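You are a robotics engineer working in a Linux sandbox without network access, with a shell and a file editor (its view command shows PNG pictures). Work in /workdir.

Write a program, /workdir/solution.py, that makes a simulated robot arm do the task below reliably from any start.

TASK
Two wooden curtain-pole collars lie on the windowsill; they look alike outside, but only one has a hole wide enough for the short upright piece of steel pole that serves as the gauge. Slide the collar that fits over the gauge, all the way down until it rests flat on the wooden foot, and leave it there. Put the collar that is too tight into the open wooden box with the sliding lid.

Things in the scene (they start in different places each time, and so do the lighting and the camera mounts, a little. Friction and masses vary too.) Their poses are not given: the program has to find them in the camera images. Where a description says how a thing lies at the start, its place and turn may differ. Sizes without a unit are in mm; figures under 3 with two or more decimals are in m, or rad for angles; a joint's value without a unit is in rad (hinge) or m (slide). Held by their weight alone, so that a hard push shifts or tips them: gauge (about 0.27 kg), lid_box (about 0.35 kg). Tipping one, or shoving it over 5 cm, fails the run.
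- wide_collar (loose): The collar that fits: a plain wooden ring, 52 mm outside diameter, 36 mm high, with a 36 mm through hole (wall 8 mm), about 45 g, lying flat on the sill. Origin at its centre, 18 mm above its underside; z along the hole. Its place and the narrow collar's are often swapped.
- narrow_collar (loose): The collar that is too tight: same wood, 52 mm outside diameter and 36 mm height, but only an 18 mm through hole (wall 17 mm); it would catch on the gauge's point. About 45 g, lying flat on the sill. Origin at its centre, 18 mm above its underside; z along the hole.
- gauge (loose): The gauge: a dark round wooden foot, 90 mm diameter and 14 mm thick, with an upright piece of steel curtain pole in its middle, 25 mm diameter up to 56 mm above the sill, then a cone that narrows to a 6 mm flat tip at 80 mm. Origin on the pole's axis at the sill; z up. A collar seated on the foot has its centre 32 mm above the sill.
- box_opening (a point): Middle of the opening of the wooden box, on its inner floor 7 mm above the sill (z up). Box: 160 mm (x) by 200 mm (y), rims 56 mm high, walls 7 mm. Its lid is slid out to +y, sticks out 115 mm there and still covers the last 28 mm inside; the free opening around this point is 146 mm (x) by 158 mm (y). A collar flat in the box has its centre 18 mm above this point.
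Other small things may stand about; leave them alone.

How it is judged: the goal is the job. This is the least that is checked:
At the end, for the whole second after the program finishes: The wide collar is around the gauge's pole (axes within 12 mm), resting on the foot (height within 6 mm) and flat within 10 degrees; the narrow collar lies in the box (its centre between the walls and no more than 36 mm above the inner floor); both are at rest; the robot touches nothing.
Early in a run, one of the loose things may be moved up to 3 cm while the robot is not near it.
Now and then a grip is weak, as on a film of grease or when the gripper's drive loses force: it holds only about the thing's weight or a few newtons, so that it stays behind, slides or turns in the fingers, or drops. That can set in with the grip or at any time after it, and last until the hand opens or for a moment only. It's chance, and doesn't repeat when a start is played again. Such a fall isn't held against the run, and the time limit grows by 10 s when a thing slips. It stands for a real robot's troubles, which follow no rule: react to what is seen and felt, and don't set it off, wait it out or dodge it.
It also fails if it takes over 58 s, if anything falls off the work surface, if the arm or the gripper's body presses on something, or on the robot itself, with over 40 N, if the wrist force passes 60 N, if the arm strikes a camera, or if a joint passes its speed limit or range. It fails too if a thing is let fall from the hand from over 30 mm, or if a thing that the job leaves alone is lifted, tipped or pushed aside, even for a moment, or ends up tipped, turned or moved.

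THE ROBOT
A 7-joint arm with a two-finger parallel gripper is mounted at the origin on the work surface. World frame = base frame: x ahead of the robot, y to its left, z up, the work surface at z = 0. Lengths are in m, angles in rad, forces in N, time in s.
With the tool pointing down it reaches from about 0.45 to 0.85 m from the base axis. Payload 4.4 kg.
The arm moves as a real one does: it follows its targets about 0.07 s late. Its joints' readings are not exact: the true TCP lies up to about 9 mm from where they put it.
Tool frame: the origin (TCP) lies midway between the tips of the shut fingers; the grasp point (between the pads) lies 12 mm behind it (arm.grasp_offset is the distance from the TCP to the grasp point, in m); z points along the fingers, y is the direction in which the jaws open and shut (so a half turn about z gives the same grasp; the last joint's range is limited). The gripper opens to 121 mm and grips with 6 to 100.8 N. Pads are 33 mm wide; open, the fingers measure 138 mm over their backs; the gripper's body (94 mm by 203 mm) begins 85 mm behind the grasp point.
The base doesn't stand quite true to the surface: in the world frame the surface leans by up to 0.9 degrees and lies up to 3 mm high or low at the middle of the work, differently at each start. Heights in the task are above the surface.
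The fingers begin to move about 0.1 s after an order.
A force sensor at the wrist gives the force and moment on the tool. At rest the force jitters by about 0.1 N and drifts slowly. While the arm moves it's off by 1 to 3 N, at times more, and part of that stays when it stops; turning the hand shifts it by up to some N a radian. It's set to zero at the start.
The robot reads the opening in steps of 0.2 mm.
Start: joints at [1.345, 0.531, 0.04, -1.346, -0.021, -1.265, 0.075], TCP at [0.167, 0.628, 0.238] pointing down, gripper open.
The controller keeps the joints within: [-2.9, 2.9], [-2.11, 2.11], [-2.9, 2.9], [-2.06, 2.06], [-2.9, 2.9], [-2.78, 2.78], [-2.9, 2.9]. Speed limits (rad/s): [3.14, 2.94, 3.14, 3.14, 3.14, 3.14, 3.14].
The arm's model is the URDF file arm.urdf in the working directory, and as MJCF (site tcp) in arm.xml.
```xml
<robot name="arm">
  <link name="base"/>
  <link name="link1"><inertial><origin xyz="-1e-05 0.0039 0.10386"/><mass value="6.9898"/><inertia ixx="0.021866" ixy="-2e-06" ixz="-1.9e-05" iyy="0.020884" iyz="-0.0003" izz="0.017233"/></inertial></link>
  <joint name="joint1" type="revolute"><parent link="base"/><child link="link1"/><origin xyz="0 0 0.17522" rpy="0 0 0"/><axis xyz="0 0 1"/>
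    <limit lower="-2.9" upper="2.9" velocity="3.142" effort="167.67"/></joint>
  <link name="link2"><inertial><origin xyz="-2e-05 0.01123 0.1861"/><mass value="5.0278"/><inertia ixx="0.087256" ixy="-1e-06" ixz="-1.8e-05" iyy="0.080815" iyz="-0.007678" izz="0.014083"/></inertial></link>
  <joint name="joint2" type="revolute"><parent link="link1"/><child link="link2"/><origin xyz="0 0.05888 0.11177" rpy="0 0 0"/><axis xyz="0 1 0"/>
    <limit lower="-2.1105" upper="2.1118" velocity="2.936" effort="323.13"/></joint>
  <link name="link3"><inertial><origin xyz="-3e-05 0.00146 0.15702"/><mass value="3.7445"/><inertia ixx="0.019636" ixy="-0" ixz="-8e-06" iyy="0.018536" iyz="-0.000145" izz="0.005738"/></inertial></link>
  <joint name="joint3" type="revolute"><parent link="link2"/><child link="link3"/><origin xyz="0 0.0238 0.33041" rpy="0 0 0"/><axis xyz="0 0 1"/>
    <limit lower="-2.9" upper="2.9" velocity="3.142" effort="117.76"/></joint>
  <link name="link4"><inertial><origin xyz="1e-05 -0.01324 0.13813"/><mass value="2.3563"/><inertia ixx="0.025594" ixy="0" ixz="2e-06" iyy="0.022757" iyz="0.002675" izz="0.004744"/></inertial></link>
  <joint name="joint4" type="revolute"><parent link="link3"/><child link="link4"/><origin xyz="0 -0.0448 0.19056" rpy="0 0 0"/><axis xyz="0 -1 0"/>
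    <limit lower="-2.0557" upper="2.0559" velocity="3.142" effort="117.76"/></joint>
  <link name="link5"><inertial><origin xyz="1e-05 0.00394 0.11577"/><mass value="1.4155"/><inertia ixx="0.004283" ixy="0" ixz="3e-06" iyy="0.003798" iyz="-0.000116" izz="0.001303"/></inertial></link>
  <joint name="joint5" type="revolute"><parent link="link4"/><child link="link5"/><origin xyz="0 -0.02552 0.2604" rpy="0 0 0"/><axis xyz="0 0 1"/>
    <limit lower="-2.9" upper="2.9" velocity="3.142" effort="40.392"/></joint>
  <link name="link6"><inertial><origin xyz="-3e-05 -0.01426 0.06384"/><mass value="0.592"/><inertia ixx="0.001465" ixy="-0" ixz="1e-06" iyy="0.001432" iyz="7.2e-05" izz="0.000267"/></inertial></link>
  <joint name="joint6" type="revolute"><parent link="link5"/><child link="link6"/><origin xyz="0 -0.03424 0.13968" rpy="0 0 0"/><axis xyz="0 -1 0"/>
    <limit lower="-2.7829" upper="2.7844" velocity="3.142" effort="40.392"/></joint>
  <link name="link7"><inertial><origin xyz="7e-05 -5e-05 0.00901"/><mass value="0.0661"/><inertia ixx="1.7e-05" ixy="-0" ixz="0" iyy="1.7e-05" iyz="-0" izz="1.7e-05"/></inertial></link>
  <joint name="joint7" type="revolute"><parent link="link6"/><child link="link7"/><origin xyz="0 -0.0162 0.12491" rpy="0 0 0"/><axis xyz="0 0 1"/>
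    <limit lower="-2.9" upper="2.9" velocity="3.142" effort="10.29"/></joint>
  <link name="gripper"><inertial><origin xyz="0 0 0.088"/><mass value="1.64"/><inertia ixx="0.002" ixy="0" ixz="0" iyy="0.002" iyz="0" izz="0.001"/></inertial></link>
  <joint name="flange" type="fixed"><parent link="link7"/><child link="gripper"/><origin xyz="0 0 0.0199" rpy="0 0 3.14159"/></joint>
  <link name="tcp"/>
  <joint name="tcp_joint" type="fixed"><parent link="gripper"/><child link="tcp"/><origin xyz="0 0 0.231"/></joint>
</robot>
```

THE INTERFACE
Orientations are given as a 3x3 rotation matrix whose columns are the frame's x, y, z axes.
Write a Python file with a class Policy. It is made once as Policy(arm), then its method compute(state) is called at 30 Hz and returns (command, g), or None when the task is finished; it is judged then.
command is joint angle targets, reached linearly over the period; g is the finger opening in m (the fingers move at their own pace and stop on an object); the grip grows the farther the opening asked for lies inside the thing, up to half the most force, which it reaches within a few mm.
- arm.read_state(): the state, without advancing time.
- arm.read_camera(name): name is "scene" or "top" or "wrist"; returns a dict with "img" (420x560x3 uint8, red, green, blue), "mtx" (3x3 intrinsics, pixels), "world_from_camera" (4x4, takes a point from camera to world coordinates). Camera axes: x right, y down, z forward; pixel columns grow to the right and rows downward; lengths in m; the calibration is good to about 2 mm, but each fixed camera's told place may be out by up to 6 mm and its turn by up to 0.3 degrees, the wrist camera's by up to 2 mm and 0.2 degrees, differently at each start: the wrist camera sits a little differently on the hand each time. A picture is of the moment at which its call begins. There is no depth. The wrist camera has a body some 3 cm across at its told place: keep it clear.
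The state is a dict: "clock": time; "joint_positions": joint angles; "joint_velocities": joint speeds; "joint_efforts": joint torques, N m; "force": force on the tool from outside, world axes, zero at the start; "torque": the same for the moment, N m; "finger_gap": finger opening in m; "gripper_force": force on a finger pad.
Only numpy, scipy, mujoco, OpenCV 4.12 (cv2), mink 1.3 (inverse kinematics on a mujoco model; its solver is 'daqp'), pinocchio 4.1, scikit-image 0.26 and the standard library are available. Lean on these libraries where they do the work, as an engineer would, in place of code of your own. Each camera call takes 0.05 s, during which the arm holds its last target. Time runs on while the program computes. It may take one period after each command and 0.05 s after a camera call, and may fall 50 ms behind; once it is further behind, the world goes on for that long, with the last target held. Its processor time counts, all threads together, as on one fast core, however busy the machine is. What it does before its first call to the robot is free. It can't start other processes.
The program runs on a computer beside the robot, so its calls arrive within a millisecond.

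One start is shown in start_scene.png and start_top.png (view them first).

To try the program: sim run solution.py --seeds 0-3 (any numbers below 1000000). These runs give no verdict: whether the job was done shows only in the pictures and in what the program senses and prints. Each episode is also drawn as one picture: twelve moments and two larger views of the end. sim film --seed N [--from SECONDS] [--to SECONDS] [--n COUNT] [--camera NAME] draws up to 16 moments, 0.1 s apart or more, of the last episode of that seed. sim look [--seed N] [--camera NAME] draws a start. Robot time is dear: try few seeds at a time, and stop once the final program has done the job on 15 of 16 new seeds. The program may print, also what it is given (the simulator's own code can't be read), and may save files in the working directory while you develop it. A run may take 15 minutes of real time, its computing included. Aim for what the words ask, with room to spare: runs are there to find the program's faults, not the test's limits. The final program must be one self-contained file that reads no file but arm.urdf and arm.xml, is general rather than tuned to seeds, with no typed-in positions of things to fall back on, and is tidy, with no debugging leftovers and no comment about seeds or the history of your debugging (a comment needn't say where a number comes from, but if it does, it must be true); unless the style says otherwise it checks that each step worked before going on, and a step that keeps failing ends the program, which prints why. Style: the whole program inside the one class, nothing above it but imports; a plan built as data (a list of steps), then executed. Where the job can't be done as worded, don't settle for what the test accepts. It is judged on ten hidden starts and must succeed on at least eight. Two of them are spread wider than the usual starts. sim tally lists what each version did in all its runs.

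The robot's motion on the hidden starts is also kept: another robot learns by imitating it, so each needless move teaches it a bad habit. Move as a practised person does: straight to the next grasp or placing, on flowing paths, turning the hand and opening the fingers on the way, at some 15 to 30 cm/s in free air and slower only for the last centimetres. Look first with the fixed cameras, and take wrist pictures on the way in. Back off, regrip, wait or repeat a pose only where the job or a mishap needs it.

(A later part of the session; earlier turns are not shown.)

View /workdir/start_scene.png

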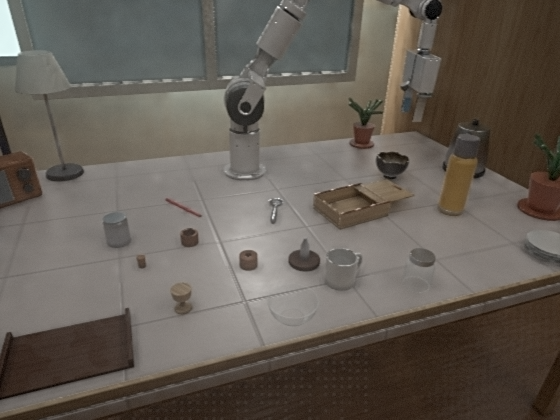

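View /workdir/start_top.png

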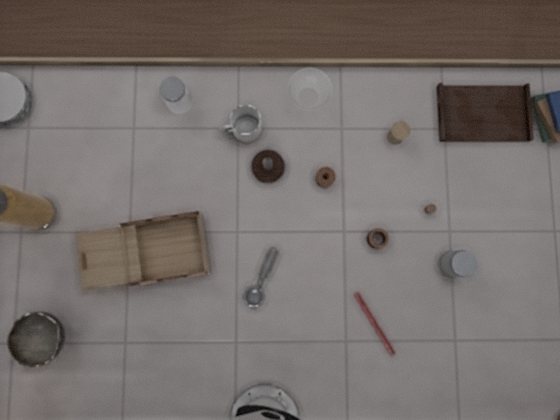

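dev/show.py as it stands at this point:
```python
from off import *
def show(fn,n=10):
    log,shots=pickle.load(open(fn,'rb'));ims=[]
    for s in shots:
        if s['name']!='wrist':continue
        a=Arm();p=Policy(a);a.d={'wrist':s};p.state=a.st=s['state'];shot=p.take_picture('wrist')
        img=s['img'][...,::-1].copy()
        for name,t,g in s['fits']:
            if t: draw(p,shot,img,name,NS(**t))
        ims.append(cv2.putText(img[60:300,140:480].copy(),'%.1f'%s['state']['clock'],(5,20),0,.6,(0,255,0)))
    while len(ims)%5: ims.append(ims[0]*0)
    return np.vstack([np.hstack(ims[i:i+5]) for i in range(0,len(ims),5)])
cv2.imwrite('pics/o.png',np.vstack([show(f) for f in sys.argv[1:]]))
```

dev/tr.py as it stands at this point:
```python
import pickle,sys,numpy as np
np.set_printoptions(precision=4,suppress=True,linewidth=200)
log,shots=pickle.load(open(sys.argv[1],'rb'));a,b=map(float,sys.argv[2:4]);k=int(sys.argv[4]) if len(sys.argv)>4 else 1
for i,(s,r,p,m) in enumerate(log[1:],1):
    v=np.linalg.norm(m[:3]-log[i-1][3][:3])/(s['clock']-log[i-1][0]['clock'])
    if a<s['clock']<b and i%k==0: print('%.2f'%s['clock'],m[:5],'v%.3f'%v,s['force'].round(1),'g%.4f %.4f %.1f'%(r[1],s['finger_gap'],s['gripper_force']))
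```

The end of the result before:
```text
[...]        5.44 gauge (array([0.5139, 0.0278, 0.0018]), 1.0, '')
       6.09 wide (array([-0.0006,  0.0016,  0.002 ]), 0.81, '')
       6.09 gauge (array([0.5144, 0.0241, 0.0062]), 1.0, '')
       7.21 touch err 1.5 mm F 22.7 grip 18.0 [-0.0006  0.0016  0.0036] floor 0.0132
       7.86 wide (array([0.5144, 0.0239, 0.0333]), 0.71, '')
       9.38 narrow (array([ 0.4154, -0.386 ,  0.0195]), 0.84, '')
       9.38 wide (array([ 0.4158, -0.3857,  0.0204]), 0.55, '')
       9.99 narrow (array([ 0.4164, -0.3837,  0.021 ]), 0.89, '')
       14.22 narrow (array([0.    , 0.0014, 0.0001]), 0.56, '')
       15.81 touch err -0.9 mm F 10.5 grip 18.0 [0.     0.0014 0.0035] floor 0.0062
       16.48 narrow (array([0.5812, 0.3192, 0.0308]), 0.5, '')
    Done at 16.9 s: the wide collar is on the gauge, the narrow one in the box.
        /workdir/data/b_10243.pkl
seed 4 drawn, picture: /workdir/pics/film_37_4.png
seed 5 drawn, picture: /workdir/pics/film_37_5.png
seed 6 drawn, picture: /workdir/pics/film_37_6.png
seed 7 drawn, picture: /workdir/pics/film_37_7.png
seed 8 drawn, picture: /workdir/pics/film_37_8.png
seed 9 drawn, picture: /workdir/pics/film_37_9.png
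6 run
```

```bash
cd /workdir; python3 dev/show.py data/b_89235.pkl data/b_55895.pkl data/b_197.pkl; python3 dev/tr.py data/b_89235.pkl 4.5 5.9 2;python3 dev/tr.py data/b_89235.pkl 7.9 8.5; python3 dev/tr.py data/b_89235.pkl 10.3 11.2; python3 dev/tr.py data/b_89235.pkl 12.9 14.5 2
```

View /workdir/pics/o.png

```text
4.52 [ 0.6682 -0.1905  0.0439 -0.5823 -0.0005] v0.224 [ 0.2 -0.2 -0.5] g0.0760 0.0760 0.0
4.58 [ 0.667  -0.19    0.0308 -0.5826 -0.0018] v0.187 [ 0.7 -0.3 -1.1] g0.0760 0.0760 0.0
4.65 [ 0.6662 -0.1896  0.0213 -0.5826 -0.0027] v0.128 [ 0.6  0.1 -1.9] g0.0760 0.0760 0.0
4.72 [ 0.666  -0.1895  0.0159 -0.5824 -0.0028] v0.064 [ 0.3 -0.1 -1.2] g0.0460 0.0760 0.0
4.78 [ 0.6663 -0.1896  0.0146 -0.5814 -0.0023] v0.005 [-3.1  0.7 10.1] g0.0460 0.0760 4.7
4.90 [ 0.6672 -0.1894  0.015  -0.5819 -0.0002] v0.006 [ 0.5 -0.2  0. ] g0.0600 0.0634 0.0
4.97 [ 0.6673 -0.1894  0.0152 -0.5819  0.0001] v0.003 [ 0.8  0.4 -0.1] g0.0600 0.0528 0.5
5.03 [ 0.6673 -0.1894  0.0153 -0.5818  0.0002] v0.001 [ 0.4 -0.1  0.1] g0.0600 0.0574 0.0
5.10 [ 0.6673 -0.1894  0.0153 -0.5819  0.0002] v0.000 [ 0.5 -0.  -0.1] g0.0600 0.0593 0.0
5.17 [ 0.6673 -0.1894  0.0153 -0.5818  0.0002] v0.000 [ 0.4 -0.3  0. ] g0.0600 0.0598 0.0
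5.23 [ 0.6673 -0.1894  0.0153 -0.5818  0.0002] v0.001 [ 0.6 -0.4 -0. ] g0.0460 0.0600 0.0
5.30 [ 0.6672 -0.1895  0.0153 -0.5817  0.0002] v0.001 [ 0.6 -0.3 -0.1] g0.0460 0.0600 0.0
5.37 [ 0.6673 -0.1895  0.0154 -0.5816  0.0002] v0.001 [ 0.4 -0.5 -0. ] g0.0460 0.0544 0.0
5.43 [ 0.6673 -0.1895  0.0154 -0.5814  0.0004] v0.002 [ 0.3 -0.6  0.1] g0.0460 0.0503 50.2
5.50 [ 0.6674 -0.1895  0.0154 -0.5815  0.0004] v0.000 [ 0.6 -0.3 -0.6] g0.0460 0.0503 50.2
5.57 [ 0.6674 -0.1897  0.0158 -0.5818  0.0009] v0.011 [ 0.7 -0.7 -1.4] g0.0460 0.0503 50.2
5.63 [ 0.6672 -0.1899  0.0182 -0.582   0.0004] v0.047 [ 0.3 -0.6 -2.3] g0.0460 0.0503 50.2
5.70 [ 0.6667 -0.1899  0.0242 -0.5822 -0.0012] v0.106 [ 0.6 -0.6 -2.6] g0.0460 0.0503 50.2
5.77 [ 0.6665 -0.1899  0.0344 -0.5823 -0.0016] v0.169 [ 0.3 -0.2 -2. ] g0.0460 0.0503 50.2
5.83 [ 0.6669 -0.1899  0.0484 -0.5821 -0.0008] v0.221 [ 0.3 -0.6 -0.8] g0.0460 0.0503 50.2
7.92 [ 0.6178 -0.1031  0.0395  0.4073 -0.0017] v0.107 [ 1.  -0.2 -1.7] g0.0503 0.0506 17.6
7.95 [ 0.6177 -0.1031  0.0366  0.4074 -0.002 ] v0.088 [ 0.5  0.1 -1.8] g0.0503 0.0506 17.7
7.98 [ 0.6177 -0.103   0.0344  0.4075 -0.0022] v0.067 [ 0.3 -0.  -1.7] g0.0503 0.0506 17.7
8.02 [ 0.6177 -0.103   0.0328  0.4077 -0.0021] v0.047 [ 0.6  0.3 -1.5] g0.0503 0.0506 17.8
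8.05 [ 0.6178 -0.1029  0.0318  0.4078 -0.0018] v0.031 [ 0.6 -0.  -1.3] g0.0503 0.0506 17.8
8.08 [ 0.618  -0.1029  0.0312  0.4079 -0.0013] v0.018 [ 0.4 -0.2 -1. ] g0.0503 0.0506 17.8
8.12 [ 0.6182 -0.1029  0.0309  0.408  -0.0007] v0.010 [ 0.4 -0.3 -0.8] g0.0503 0.0506 17.8
8.15 [ 0.6184 -0.1029  0.0308  0.408  -0.0001] v0.007 [ 0.4 -0.1 -0.6] g0.0503 0.0506 17.9
8.18 [ 0.6186 -0.103   0.0308  0.4079  0.0005] v0.007 [ 0.4 -0.3 -0.4] g0.0503 0.0506 17.9
8.22 [ 0.6187 -0.1032  0.0306  0.4078  0.001 ] v0.007 [ 0.2 -0.2 -0.5] g0.0503 0.0506 17.9
8.25 [ 0.6188 -0.1033  0.0304  0.4076  0.0013] v0.008 [ 0.3  0.1 -0.3] g0.0503 0.0506 17.9
8.28 [ 0.6188 -0.1034  0.0301  0.4075  0.0014] v0.010 [-0.7  0.3  3.1] g0.0663 0.0506 17.8
8.32 [ 0.6187 -0.1035  0.0299  0.4073  0.0012] v0.008 [-0.3  2.   7.4] g0.0663 0.0506 16.7
8.35 [ 0.6187 -0.1036  0.03    0.4072  0.0013] v0.003 [0.8 0.9 3.4] g0.0663 0.0506 17.6
8.38 [ 0.6188 -0.1036  0.0301  0.4066  0.0015] v0.005 [0.6 0.5 0.3] g0.0663 0.0506 17.7
8.42 [ 0.6188 -0.1037  0.0302  0.4064  0.0015] v0.005 [0.3 0.1 0.1] g0.0663 0.0525 0.0
8.45 [ 0.6187 -0.1038  0.0302  0.4064  0.0012] v0.005 [ 0.4 -0.  -0. ] g0.0663 0.0561 0.0
10.33 [ 0.4808 -0.2403  0.1064 -0.3664  0.0037] v0.207 [ 0.8 -0.3  1.5] g0.0760 0.0760 0.0
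10.37 [ 0.481  -0.2399  0.0989 -0.3657  0.0028] v0.226 [-0.2 -0.2  2.5] g0.0760 0.0760 0.0
10.45 [ 0.4794 -0.239   0.0789 -0.3673 -0.0031] v0.241 [-1.4  0.8 -1.2] g0.0760 0.0760 0.0
10.48 [ 0.4793 -0.2388  0.0727 -0.3645 -0.0037] v0.186 [-0.6 -0.3  2.1] g0.0760 0.0760 0.0
10.52 [ 0.48   -0.2388  0.0654 -0.3647 -0.0015] v0.220 [ 0.2 -0.1  0.8] g0.0760 0.0760 0.0
10.55 [ 0.4802 -0.2389  0.0576 -0.3652 -0.0006] v0.232 [ 0.7 -0.2  0.2] g0.0760 0.0760 0.0
10.58 [ 0.48   -0.2388  0.0499 -0.3654 -0.001 ] v0.232 [ 0.8 -0.6 -0. ] g0.0760 0.0760 0.0
10.62 [ 0.4797 -0.2387  0.0424 -0.3656 -0.0018] v0.225 [ 0.7  0.1 -0.9] g0.0760 0.0760 0.0
10.65 [ 0.4793 -0.2386  0.0353 -0.3658 -0.0027] v0.214 [ 0.4  0.2 -1.2] g0.0760 0.0760 0.0
10.68 [ 0.4788 -0.2385  0.0288 -0.3661 -0.0035] v0.196 [-0.1  0.1 -1.5] g0.0760 0.0760 0.0
10.72 [ 0.4784 -0.2384  0.0231 -0.3664 -0.0044] v0.171 [ 0.7 -0.1 -1.5] g0.0760 0.0760 0.0
10.75 [ 0.4781 -0.2383  0.0183 -0.3665 -0.0052] v0.143 [ 0.7  0.1 -1.7] g0.0760 0.0760 0.0
10.78 [ 0.4778 -0.2383  0.0147 -0.3666 -0.0057] v0.109 [ 0.9 -0.1 -1.6] g0.0460 0.0760 0.0
10.82 [ 0.4777 -0.2383  0.0123 -0.3667 -0.0059] v0.073 [-0.   0.8 20.1] g0.0760 0.0760 14.5
10.85 [ 0.4777 -0.2383  0.0121 -0.3654 -0.0065] v0.006 [-2.5  6.1 63.4] g0.0760 0.0760 32.6
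10.88 [ 0.4777 -0.2384  0.0123 -0.3659 -0.0067] v0.007 [-0.7  3.6 22.4] g0.0760 0.0760 11.4
10.92 [ 0.478  -0.2376  0.0123 -0.3665 -0.0069] v0.023 [ 4.1 11.3 16.9] g0.0760 0.0743 8.3
10.95 [ 0.4779 -0.2379  0.0125 -0.3667 -0.0067] v0.011 [-0.1 -1.1  1.7] g0.0760 0.0750 1.0
10.98 [ 0.4777 -0.2381  0.0132 -0.3668 -0.0063] v0.021 [ 0.9  0.1 -0.5] g0.0760 0.0755 0.0
11.02 [ 0.4775 -0.2384  0.0145 -0.3674 -0.0057] v0.041 [ 0.6 -0.1 -1.3] g0.0760 0.0757 0.0
11.05 [ 0.4773 -0.2386  0.0168 -0.3679 -0.0052] v0.071 [ 0.8 -0.4 -1.5] g0.0760 0.0760 0.0
11.08 [ 0.4769 -0.2387  0.0203 -0.3682 -0.005 ] v0.106 [ 0.9  0.  -1.6] g0.0760 0.0760 0.0
11.12 [ 0.4764 -0.2386  0.0249 -0.3685 -0.0049] v0.139 [ 1.1 -0.4 -1.5] g0.0760 0.0760 0.0
11.15 [ 0.476  -0.2385  0.0306 -0.3688 -0.0049] v0.170 [ 0.5 -0.1 -1.7] g0.0760 0.0760 0.0
11.18 [ 0.4758 -0.2384  0.037  -0.3689 -0.0045] v0.195 [ 0.4 -0.  -1.6] g0.0760 0.0760 0.0
12.93 [ 0.4798 -0.2385  0.0588 -0.6611 -0.0001] v0.230 [ 1.1 -1.  -0.4] g0.0760 0.0760 0.0
13.00 [ 0.4793 -0.2384  0.0442 -0.6618 -0.0016] v0.215 [-0.2 -0.7 -0.9] g0.0760 0.0760 0.0
13.07 [ 0.4788 -0.2382  0.0315 -0.6622 -0.0029] v0.181 [ 0.5 -0.6 -1. ] g0.0760 0.0760 0.0
13.13 [ 0.4784 -0.2381  0.0216 -0.6625 -0.0038] v0.136 [ 0.3  0.1 -1.7] g0.0760 0.0760 0.0
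13.20 [ 0.4783 -0.2382  0.0152 -0.6626 -0.004 ] v0.082 [ 0.5  0.  -2.1] g0.0460 0.0760 0.0
13.27 [ 0.4783 -0.2383  0.0125 -0.6627 -0.0035] v0.027 [-1.4  1.1  8.9] g0.0460 0.0760 5.9
13.38 [ 0.4791 -0.2386  0.013  -0.6627 -0.0009] v0.011 [ 0.5 -0.4 -0. ] g0.0600 0.0682 0.0
13.45 [ 0.4794 -0.2388  0.0134 -0.6627 -0.    ] v0.006 [ 0.5 -0.4  0.1] g0.0600 0.0581 0.0
13.52 [ 0.4795 -0.2388  0.0136 -0.6628  0.0004] v0.003 [ 0.5 -0.5  0.1] g0.0600 0.0547 0.0
13.58 [ 0.4795 -0.2389  0.0136 -0.6629  0.0004] v0.001 [ 0.5 -0.4 -0.1] g0.0600 0.0586 0.0
13.65 [ 0.4794 -0.2389  0.0136 -0.6631  0.0005] v0.002 [ 0.5 -0.5 -0.1] g0.0600 0.0598 0.0
13.72 [ 0.4793 -0.239   0.0136 -0.6633  0.0004] v0.001 [ 0.4 -0.5 -0.2] g0.0460 0.0600 0.0
13.78 [ 0.4793 -0.239   0.0136 -0.6634  0.0004] v0.001 [ 0.4 -0.4  0. ] g0.0460 0.0600 0.0
13.85 [ 0.4793 -0.239   0.0136 -0.6635  0.0004] v0.000 [ 0.4 -0.4 -0.2] g0.0460 0.0581 0.0
13.92 [ 0.4792 -0.239   0.0136 -0.6635  0.0004] v0.001 [ 0.2 -0.3  3.6] g0.0460 0.0506 49.4
13.98 [ 0.4792 -0.239   0.0136 -0.6635  0.0004] v0.000 [ 0.4 -0.5  2.5] g0.0460 0.0506 50.2
14.05 [ 0.4792 -0.239   0.0136 -0.6635  0.0004] v0.001 [ 0.5 -0.8  0.7] g0.0460 0.0506 50.2
14.12 [ 0.479  -0.2393  0.0145 -0.6651  0.0004] v0.023 [ 0.6 -0.3 -1.3] g0.0460 0.0506 50.2
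14.18 [ 0.4775 -0.2394  0.0183 -0.6663 -0.0023] v0.075 [-0.   0.1 -1.9] g0.0460 0.0506 50.2
14.25 [ 0.4768 -0.2395  0.0264 -0.6667 -0.0039] v0.139 [ 0.8 -0.4 -2.4] g0.0460 0.0506 50.2
14.32 [ 0.477  -0.2396  0.0385 -0.6666 -0.0033] v0.194 [ 0.8 -0.6 -1.2] g0.0460 0.0506 50.2
14.38 [ 0.4776 -0.2396  0.0532 -0.6662 -0.002 ] v0.227 [ 0.8 -0.8 -1. ] g0.0460 0.0506 50.2
14.45 [ 0.4781 -0.2397  0.0687 -0.6658 -0.0005] v0.232 [ 0.8 -0.3 -0.2] g0.0460 0.0506 50.2
```

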